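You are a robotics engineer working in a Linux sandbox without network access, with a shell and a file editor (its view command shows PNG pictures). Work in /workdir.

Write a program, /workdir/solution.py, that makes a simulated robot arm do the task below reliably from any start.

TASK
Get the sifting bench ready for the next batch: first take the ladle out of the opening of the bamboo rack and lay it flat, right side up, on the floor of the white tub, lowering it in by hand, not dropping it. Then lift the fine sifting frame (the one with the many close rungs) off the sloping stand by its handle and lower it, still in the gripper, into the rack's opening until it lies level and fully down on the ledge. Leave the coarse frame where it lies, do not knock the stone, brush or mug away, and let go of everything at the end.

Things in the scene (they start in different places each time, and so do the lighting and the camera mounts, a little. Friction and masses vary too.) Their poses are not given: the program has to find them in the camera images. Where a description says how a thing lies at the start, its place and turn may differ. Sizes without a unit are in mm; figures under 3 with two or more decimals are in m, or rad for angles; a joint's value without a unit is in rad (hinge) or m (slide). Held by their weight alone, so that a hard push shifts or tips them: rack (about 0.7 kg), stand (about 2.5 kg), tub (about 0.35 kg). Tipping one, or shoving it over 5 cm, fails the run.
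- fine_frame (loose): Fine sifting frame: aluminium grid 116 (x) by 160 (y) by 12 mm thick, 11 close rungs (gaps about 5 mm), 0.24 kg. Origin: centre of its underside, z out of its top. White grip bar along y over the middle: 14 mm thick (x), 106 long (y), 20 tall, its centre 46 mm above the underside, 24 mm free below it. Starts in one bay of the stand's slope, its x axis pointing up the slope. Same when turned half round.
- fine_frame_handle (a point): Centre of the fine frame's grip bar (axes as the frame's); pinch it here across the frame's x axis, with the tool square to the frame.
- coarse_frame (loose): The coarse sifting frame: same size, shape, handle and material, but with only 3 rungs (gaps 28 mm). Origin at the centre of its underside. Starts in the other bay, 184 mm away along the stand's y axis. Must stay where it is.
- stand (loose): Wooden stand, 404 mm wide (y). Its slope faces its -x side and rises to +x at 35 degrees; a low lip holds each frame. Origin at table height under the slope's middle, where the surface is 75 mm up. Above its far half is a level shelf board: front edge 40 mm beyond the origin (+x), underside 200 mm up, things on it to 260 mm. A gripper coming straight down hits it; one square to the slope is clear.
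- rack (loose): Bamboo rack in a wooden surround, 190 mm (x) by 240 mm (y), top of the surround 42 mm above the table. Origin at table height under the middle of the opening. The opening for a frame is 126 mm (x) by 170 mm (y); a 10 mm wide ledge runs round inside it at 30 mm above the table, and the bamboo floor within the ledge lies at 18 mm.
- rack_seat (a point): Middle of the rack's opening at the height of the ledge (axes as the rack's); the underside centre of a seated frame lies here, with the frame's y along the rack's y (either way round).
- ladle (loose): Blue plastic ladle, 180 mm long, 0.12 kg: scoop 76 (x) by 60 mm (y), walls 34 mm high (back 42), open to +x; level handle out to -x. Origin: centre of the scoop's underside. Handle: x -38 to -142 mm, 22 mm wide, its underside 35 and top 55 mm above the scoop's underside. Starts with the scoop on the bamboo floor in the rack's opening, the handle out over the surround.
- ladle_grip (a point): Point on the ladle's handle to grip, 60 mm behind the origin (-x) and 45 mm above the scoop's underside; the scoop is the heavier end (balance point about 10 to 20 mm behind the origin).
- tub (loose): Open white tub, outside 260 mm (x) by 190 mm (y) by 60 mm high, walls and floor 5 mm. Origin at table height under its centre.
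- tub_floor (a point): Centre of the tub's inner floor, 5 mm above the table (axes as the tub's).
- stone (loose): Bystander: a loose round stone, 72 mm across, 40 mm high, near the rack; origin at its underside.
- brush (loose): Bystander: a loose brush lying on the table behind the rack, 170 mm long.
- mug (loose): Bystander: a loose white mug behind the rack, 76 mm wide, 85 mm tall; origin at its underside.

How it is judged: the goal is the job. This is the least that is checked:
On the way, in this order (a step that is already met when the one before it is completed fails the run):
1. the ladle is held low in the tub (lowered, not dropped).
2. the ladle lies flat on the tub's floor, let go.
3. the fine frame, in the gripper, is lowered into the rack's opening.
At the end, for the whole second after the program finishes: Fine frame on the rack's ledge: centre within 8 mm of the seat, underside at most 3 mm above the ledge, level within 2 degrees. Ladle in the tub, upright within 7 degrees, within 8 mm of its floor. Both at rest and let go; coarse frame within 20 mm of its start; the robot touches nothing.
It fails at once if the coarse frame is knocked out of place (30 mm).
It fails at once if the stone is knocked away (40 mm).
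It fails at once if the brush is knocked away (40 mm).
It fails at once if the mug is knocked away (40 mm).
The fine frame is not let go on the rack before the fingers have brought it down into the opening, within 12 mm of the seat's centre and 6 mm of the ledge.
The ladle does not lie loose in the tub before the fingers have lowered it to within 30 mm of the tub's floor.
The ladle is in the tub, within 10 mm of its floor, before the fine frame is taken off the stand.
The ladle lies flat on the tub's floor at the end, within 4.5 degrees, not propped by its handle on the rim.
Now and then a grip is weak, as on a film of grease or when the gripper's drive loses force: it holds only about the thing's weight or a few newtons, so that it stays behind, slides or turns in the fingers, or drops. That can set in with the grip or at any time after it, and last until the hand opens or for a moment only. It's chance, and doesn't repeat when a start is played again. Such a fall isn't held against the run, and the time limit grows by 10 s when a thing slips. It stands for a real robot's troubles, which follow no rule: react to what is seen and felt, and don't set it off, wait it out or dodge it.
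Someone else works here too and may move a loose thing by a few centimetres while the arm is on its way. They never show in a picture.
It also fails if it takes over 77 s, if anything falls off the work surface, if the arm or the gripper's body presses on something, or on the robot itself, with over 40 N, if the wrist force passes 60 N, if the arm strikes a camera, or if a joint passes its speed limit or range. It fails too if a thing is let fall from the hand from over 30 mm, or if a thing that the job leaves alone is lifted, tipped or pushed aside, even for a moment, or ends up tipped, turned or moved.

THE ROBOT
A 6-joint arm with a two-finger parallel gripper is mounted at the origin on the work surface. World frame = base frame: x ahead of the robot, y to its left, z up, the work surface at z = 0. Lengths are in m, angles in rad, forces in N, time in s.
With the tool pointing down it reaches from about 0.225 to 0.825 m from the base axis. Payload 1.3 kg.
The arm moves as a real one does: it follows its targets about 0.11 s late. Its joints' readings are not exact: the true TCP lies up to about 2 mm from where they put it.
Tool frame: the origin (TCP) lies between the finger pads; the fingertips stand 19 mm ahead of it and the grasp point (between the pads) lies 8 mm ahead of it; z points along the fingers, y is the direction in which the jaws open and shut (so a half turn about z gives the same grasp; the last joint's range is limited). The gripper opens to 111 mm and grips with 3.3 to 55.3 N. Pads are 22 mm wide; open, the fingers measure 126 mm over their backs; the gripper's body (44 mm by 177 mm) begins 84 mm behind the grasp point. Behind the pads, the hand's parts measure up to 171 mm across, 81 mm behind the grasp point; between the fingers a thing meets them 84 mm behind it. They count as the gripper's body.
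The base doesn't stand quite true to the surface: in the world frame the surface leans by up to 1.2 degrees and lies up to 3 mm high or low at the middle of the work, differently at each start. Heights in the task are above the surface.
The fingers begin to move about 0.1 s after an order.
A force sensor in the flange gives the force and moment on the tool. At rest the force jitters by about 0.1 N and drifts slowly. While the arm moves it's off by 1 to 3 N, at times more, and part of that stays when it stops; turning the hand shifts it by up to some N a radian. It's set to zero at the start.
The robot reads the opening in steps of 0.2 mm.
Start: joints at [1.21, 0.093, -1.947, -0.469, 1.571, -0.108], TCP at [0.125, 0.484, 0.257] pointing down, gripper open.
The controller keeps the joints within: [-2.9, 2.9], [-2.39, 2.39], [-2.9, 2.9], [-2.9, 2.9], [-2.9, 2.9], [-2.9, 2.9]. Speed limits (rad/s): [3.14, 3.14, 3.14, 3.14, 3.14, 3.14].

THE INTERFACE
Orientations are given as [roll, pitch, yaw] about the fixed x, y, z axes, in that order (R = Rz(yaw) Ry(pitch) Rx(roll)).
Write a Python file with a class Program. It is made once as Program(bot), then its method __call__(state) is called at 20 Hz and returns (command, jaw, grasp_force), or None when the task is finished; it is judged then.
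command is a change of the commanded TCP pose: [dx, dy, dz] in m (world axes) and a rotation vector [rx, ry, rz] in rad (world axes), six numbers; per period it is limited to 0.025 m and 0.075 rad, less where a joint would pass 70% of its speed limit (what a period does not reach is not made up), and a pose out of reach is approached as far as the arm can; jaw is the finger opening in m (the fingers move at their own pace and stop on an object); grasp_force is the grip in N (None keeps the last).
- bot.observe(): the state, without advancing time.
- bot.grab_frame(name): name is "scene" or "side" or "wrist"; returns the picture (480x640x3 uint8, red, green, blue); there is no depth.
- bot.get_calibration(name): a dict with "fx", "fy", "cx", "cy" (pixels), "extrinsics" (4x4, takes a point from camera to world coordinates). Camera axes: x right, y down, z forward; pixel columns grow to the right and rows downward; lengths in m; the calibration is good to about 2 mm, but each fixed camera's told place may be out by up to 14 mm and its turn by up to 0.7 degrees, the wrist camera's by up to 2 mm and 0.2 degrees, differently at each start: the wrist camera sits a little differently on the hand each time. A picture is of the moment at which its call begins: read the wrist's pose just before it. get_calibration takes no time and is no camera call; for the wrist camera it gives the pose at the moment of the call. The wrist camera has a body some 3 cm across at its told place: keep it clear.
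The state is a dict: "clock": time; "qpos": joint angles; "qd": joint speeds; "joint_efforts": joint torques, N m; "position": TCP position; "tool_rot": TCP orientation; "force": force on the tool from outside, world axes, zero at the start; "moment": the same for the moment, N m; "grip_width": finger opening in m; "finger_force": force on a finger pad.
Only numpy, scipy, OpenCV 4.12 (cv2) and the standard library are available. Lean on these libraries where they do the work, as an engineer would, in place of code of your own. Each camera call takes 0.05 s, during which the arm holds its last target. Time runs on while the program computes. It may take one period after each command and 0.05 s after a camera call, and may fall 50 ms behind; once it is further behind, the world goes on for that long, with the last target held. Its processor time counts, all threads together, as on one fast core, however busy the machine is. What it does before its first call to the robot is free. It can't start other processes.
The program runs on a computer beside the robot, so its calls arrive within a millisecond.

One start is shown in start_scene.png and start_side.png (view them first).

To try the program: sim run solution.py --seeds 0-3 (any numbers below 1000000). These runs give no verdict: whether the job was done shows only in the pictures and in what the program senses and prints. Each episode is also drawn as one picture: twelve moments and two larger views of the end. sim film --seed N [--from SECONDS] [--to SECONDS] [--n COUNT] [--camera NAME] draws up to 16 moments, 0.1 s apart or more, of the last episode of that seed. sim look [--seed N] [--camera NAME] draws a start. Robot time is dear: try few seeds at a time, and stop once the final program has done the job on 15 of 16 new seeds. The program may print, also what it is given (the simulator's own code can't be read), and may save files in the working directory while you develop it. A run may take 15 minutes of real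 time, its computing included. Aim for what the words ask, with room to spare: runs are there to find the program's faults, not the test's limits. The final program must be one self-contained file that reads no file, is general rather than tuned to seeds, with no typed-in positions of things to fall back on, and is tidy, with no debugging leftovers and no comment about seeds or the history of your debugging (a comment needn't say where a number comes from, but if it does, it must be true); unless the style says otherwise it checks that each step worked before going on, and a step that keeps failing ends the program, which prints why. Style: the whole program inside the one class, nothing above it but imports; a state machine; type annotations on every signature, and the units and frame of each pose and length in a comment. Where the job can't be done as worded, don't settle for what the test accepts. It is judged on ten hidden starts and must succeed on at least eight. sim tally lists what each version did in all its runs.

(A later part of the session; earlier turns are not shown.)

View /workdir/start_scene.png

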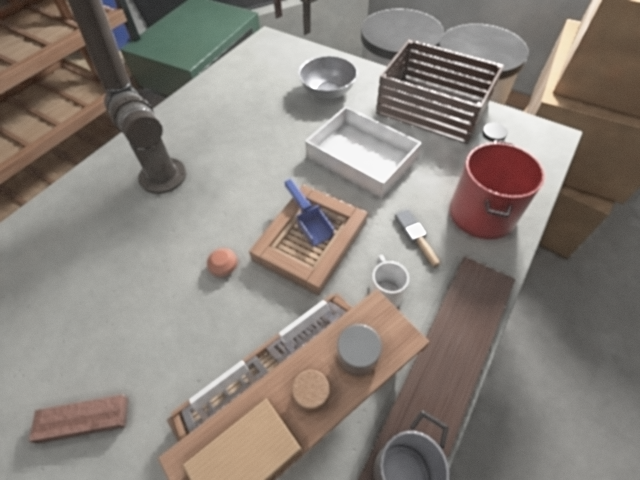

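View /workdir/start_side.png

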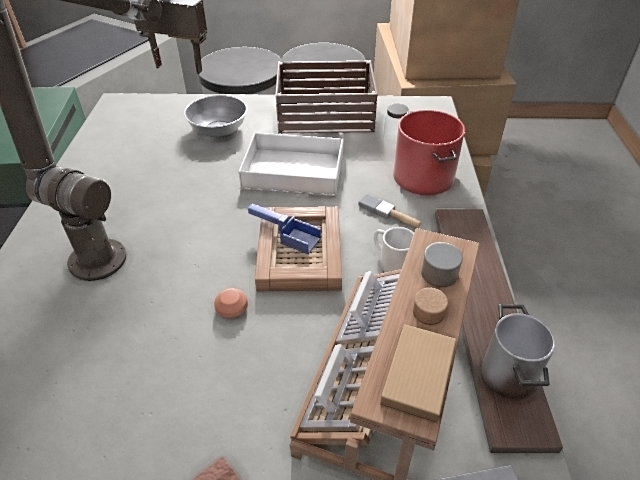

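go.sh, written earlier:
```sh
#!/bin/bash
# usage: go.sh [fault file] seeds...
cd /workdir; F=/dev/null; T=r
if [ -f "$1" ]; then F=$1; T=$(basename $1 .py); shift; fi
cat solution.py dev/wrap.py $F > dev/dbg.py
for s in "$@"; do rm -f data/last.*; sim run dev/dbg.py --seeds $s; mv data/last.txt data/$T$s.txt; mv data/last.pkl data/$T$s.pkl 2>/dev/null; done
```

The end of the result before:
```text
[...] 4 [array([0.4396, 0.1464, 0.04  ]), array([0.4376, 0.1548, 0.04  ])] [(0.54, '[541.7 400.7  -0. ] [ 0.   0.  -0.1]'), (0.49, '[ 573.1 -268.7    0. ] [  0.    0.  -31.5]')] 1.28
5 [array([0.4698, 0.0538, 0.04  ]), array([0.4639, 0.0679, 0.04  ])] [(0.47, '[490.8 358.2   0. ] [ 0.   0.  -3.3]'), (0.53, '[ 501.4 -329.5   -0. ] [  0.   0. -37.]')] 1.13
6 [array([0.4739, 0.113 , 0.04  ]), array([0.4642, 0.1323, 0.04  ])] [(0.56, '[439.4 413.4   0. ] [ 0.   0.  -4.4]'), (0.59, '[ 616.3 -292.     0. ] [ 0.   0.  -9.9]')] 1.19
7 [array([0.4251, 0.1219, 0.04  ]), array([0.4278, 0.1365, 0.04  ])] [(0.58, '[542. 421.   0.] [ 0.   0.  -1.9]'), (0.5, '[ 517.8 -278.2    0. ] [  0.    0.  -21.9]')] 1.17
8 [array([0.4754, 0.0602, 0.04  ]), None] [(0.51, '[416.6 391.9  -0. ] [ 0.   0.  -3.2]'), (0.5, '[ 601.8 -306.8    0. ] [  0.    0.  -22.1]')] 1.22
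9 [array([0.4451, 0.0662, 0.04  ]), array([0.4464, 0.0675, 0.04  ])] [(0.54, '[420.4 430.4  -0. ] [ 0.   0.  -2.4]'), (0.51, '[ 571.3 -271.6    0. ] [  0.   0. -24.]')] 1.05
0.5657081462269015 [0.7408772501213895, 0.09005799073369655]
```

```bash
cd /workdir; dev/go.sh 0; cat data/r0.txt
```

```text
seed 0: ran (33.53 s, 1.43 s of it while the program computed)
  peaks (forces smoothed over 0.04 s; joint_speed as a share of its limit): {'wrist_N': 6.15, 'joint_speed': 0.66}
  printed:
    Done after 32.1 s.
seed 0 drawn, picture: /workdir/pics/film_25_0.png
1 run
0.00 == survey
0.10   #0 fit tub 0.40 [422.3 441.9   5.3] [ 1.   0.7 -7. ]
0.10   #1 fit tub 0.49 [425.3 432.8   1.7] [ 0.6  0.7 -6.2]
0.10   #0 fit stand 0.42 [ 535.7 -280.7    3.9] [  0.3   0.9 -24.3]
0.10   #1 fit stand 0.49 [ 539.6 -283.8   -0.4] [ -0.4   0.5 -23.7]
0.10 == find_ladle
3.30   move arrived goal [478.9 102.9 230. ] [180.    0.   12.1] at [477.1 102.5 238.2] F [ 5.7 -5.4  0. ] w 111.1 ff 0.0 q [ 0.11  0.08 -2.03 -0.57  1.56 -0.11]
3.60   #2 fit ladle 0.57 [541.5  92.4  18.8] [-0.4 -0.2  4.5]
3.60 == pick_ladle
4.35   move arrived goal [481.3  88.3 124.6] [179.6  -0.2   4.5] at [484.2  93.8 133.7] F [ 5.6 -6.4 -1.1] w 52.1 ff 0.0 q [ 0.09  0.29 -2.17 -0.9   1.56 -0.01]
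4.65   #3 fit ladle 0.63 [542.1  91.9  19.9] [-0.8 -0.2  4.5]
5.60   move arrived goal [482.   87.8  70.7] [179.2  -0.2   4.5] at [480.9  85.6  69.5] F [ 5.5 -6.1  0.2] w 51.9 ff 0.0 q [ 0.07  0.45 -2.23 -1.11  1.56 -0.  ]
5.75   #4 ref ladle 0.59 [542.3  91.7  20.8] [-0.9 -0.1  4.7]
6.30   #5 ref ladle 0.62 [542.8  90.6  20.8] [-0.6  0.3  6.3] in tool [62.  -0.3 48.8] [-179.8   -0.3   -1.5]
6.50   #6 ref ladle 0.60 [543.1  87.9  21.8] [-0.7 -0.   4.8] in tool [62.   1.6 47.9] [-179.9    0.    -0.2]
6.75   #7 ref ladle 0.59 [538.4  86.9  22.9] [-0.5  1.4  4. ] in tool [61.9  1.5 48.4] [-179.7   -0.6   -0.2]
7.00   #8 ref ladle 0.40 [539.9  87.8  33. ] [-0.7  1.5  5. ] in tool [61.7  1.2 51.8] [-179.9   -1.1   -0.9]
7.15   move arrived goal [482.   87.8  94. ] [179.2  -0.2   4.5] at [480.   85.5  90.8] F [ 5.5 -5.6 -1.2] w 21.8 ff 45.0 q [ 0.07  0.39 -2.22 -1.03  1.56 -0.  ]
7.30   #9 ref ladle 0.39 [541.8  88.   40.9] [-0.7  0.9  5. ] in tool [62.   1.2 52. ] [-179.9   -0.7   -0.7]
7.55   #10 ref ladle 0.36 [542.2  88.6  55.2] [-0.8  0.5  5.4] in tool [62.4  0.9 51.2] [-180.    -0.3   -1.1]
7.80   #11 ref ladle 0.36 [542.4  88.9  80.7] [-0.7  0.1  5.5] in tool [62.8  0.8 50.9] [-179.9    0.1   -1.2]
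8.05   #12 ref ladle 0.35 [542.6  89.  108.8] [-0.6 -0.2  5.8] in tool [63.   0.7 50.9] [-179.8    0.4   -1.5]
8.30   #13 ref ladle 0.37 [542.5  88.8 128.2] [-0.7  0.3  5.5] in tool [62.5  0.9 51.5] [-179.9   -0.1   -1.2]
8.40   move arrived goal [482.   87.8 187. ] [179.2  -0.2   4.5] at [481.1  85.8 184.8] F [ 5.6 -5.9 -0.7] w 21.8 ff 45.0 q [ 0.07  0.18 -2.11 -0.71  1.56 -0.  ]
8.40 == carry_ladle
10.30   move arrived goal [415.3 435.4 187. ] [179.8  -0.3  -7.8] at [413.2 431.6 188.3] F [ 5.8 -7.3 -1. ] w 21.8 ff 45.0 q [ 0.72  0.4  -1.78 -0.61  1.57  0.85]
10.60   #14 ref ladle 0.58 [471.9 423.7 132.7] [-0.1  4.4 -7.7] in tool [58.8  1.6 53.5] [-179.9   -4.6   -0.1]
10.60   #14 fit ladle 0.58 [471.9 423.8 132.7] [-0.   4.5 -7.7] in tool [58.8  1.6 53.4] [-179.9   -4.6   -0.1]
10.60   #14 fit tub 0.55 [429.4 419.8   5.9] [ 0.1  0.2 -6.9]
10.60 == lower_ladle
11.47   move arrived goal [419.  422.8 134.5] [-179.9   -4.4   -7.1] at [419.9 425.3 138.6] F [ 5.6 -7.5 -1.6] w 21.8 ff 45.0 q [ 0.72  0.47 -1.87 -0.83  1.52  0.84]
11.77   #15 ref ladle 0.61 [481.2 414.3  85.6] [-0.   0.2 -7.1] in tool [58.8  1.8 53.9] [179.9  -4.6  -0. ]
11.77   #15 fit tub 0.58 [429.6 419.7   6. ] [ 0.1  0.2 -6.9]
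11.97   #16 ref ladle 0.61 [481.2 414.2  84.7] [-0.2  0.1 -7.1] in tool [58.8  1.9 53.9] [179.7  -4.5  -0. ]
12.22   #17 ref ladle 0.60 [481.7 413.3  72.2] [-0.2  0.1 -7.1] in tool [58.8  1.9 53.9] [179.7  -4.6  -0.1]
12.47   #18 ref ladle 0.59 [481.9 412.6  50.3] [-0.2  0.1 -7.1] in tool [58.8  1.9 54.1] [179.7  -4.6  -0.1]
12.72   #19 ref ladle 0.58 [481.5 412.4  30.3] [-0.   0.2 -7. ] in tool [58.8  1.9 54. ] [179.8  -4.6  -0.1]
12.97   #20 ref ladle 0.58 [481.4 412.2  22.2] [-0.   0.2 -7. ] in tool [58.8  1.9 54.1] [179.8  -4.6  -0.1]
13.07   move arrived goal [418.9 422.7  71.9] [-179.7   -4.4   -7. ] at [419.2 421.7  71.5] F [ 6.1 -7.3 -0.5] w 21.8 ff 45.0 q [ 0.72  0.6  -1.94 -1.02  1.52  0.84]
13.77   move contact goal [418.9 422.7  51.9] [-179.7   -4.4   -7. ] at [420.8 423.1  60.5] F [ 4.2 -7.7  7.2] w 21.8 ff 45.0 q [ 0.72  0.63 -1.94 -1.06  1.52  0.85]
14.82   move arrived goal [415.4 423.  105.5] [-179.7   -4.4   -7. ] at [416.4 419.3  97.5] F [ 5.2 -7.1  1.6] w 51.9 ff 0.0 q [ 0.72  0.54 -1.93 -0.95  1.52  0.84]
14.82 == check_ladle
15.42   move arrived goal [397.2 423.3 192. ] [-179.9    0.2   -6.9] at [399.8 420.9 184.3] F [ 5.3 -7.7  1.6] w 110.5 ff 0.0 q [ 0.72  0.37 -1.84 -0.64  1.57  0.84]
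15.72   #21 fit ladle 0.56 [482.9 414.    9.8] [ 1.7 -0.1 -7.4]
15.72   #21 fit tub 0.63 [429.2 420.    6.9] [ 0.5  0.5 -6.9]
15.72 == find_rack
17.27   move arrived goal [489.8  87.2 262. ] [180.    0.   57.1] at [488.7  88.7 262.4] F [ 2.3 -1.6  0.4] w 111.1 ff 0.0 q [ 0.08  0.08 -1.95 -0.46  1.56 -0.91]
17.57   #22 fit rack 0.64 [544.3  85.    0.6] [  0.    0.1 -11.1]
17.57   #22 ref rack 0.64 [544.2  85.    0.7] [  0.    0.1 -11.1]
17.57 == choose_frame
18.99   move arrived goal [ 411.6 -238.5  268.3] [145.    0.   66.3] at [ 412.4 -237.6  274.4] F [ 1.4 -1.1 -0.6] w 111.1 ff 0.0 q [-0.7   0.03 -2.43 -1.49  1.71 -1.79]
19.29   #23 fit stand 0.62 [ 544.4 -280.2    1.1] [  0.7  -0.  -24. ]
19.29   fineness 0.92
19.29   fineness 0.11
19.29 == pick_frame
20.19   move arrived goal [ 451.6 -341.7  160.1] [145.   -0.7  66. ] at [ 449.5 -331.7  158.3] F [ 1.7 -0.6  0.2] w 51.9 ff 0.0 q [-0.82  0.51 -2.3  -1.79  1.81 -1.9 ]
20.69   #24 fit frame 0.65 [ 507.6 -366.    74.7] [ -0.2 -35.3 -24.4]
21.64   move arrived goal [ 481.9 -354.2  114.7] [144.7   0.1  65.5] at [ 480.2 -356.7  114.9] F [ 1.4 -0.2 -0.3] w 51.9 ff 0.0 q [-0.8   0.7  -2.19 -1.9   1.78 -1.88]
21.79   #25 ref frame 0.62 [ 508.1 -366.2   74.2] [  0.7 -35.  -24.6]
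22.34   #26 ref frame 0.60 [ 505.8 -365.6   77.1] [ -0.7 -33.7 -24.6] in tool [ 2.4  0.5 46.2] [179.6  -1.6  90. ]
22.54   #27 ref frame 0.60 [ 506.  -365.7   76.9] [ -0.6 -33.2 -24.6] in tool [ 2.5  0.6 46.5] [179.7  -2.   90. ]
22.79   #28 ref frame 0.61 [ 504.7 -362.2   80.9] [ -1.3 -33.8 -24.5] in tool [ 2.3  1.6 47.6] [178.8  -1.3  89.8]
22.99   move arrived goal [ 472.4 -349.8  129.4] [144.7   0.1  65.5] at [ 472.9 -351.2  126.5] F [ 1.  -0.1 -3.2] w 13.7 ff 45.0 q [-0.8   0.65 -2.22 -1.88  1.78 -1.88]
23.14   #29 ref frame 0.60 [ 497.7 -361.    91.7] [ -1.5 -33.9 -24.4] in tool [ 2.3  1.6 47.6] [178.8  -1.3  89.8]
23.39   #30 ref frame 0.58 [ 489.  -357.7  105.1] [ -1.7 -34.  -24.5] in tool [ 2.3  1.6 47.6] [178.6  -1.2  89.9]
23.64   #31 ref frame 0.54 [ 475.  -351.5  127.3] [ -1.9 -33.9 -24.6] in tool [ 2.3  1.5 47.4] [178.4  -1.4  90. ]
23.89   #32 ref frame 0.54 [ 463.6 -346.2  145.7] [ -1.6 -33.8 -24.4] in tool [ 2.3  1.6 47.5] [178.7  -1.5  89.9]
23.99   move arrived goal [ 434.7 -332.5  188.2] [144.7   0.1  65.5] at [ 434.4 -335.1  187.8] F [ 1.4 -0.4 -2.8] w 13.7 ff 45.0 q [-0.84  0.43 -2.33 -1.76  1.8  -1.91]
23.99 == carry_frame
24.79   move arrived goal [ 424.5 -327.9  191.1] [180.    0.   65.6] at [ 419.7 -328.9  188.2] F [ 0.6 -0.8 -2.6] w 13.7 ff 45.0 q [-0.77  0.26 -2.   -0.71  1.58 -1.91]
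27.09   move arrived goal [542.1  82.6 161.8] [178.6  -0.4  78.9] at [539.3  80.1 162.7] F [ 0.   0.3 -3. ] w 13.7 ff 45.0 q [ 0.05  0.33 -1.99 -0.78  1.57 -1.33]
27.39   #33 ref frame 0.62 [544.2  83.  112.4] [  1.   -1.4 -11.2] in tool [ 2.5  1.4 49.8] [-179.3   -0.    89.9]
27.39   #33 fit rack 0.65 [545.5  85.3   0.8] [  0.    0.1 -11.1]
27.39 == seat_frame
28.39   move arrived goal [543.8  83.6 104.6] [-179.9    0.6   78.8] at [544.1  83.4 104.9] F [-0.4  0.3 -2.6] w 13.7 ff 45.0 q [ 0.06  0.46 -2.01 -0.9   1.56 -1.32]
28.69   #34 ref frame 0.63 [546.   85.   55.1] [  0.3   0.3 -11.1] in tool [ 2.5  1.5 49.7] [-179.1   -0.2   89.9]
28.69   #34 fit rack 0.53 [546.1  85.4   1.3] [  0.    0.1 -11.1]
29.09   move arrived goal [544.3  84.   97.1] [180.    0.9  78.8] at [543.4  83.9  96.3] F [-0.4  0.1 -2.9] w 13.7 ff 45.0 q [ 0.06  0.47 -2.02 -0.92  1.56 -1.32]
29.94   move contact goal [544.3  84.   74.1] [180.    0.9  78.8] at [546.8  84.5  82.8] F [-1.9  0.4  7.1] w 13.7 ff 45.0 q [ 0.06  0.51 -2.03 -0.97  1.56 -1.32]
30.24   #35 ref frame 0.67 [548.8  86.3  33.2] [  0.5   0.2 -10.8] in tool [ 2.7  1.3 49.6] [-178.9   -0.7   89.8]
30.24   #35 fit rack 0.44 [546.3  85.4   1.9] [  0.    0.1 -11.1]
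31.34   move arrived goal [544.4  84.7 127.8] [180.    0.9  78.8] at [541.8  84.3 119.8] F [-1.  0.  1.] w 51.9 ff 0.0 q [ 0.06  0.42 -2.   -0.85  1.56 -1.31]
31.34 == check_frame
31.79   move arrived goal [549.1  85.1 172.2] [-179.8   -0.5   79.2] at [547.1  87.6 165.4] F [-0.2  0.7  0.6] w 100.8 ff 0.0 q [ 0.06  0.35 -1.94 -0.71  1.58 -1.33]
32.09   #36 fit frame 0.69 [548.1  86.2  33.6] [  0.2  -0.1 -10.7]
32.09   #36 fit rack 0.63 [545.3  85.5   1.3] [ -0.   -0.3 -11.1]
```

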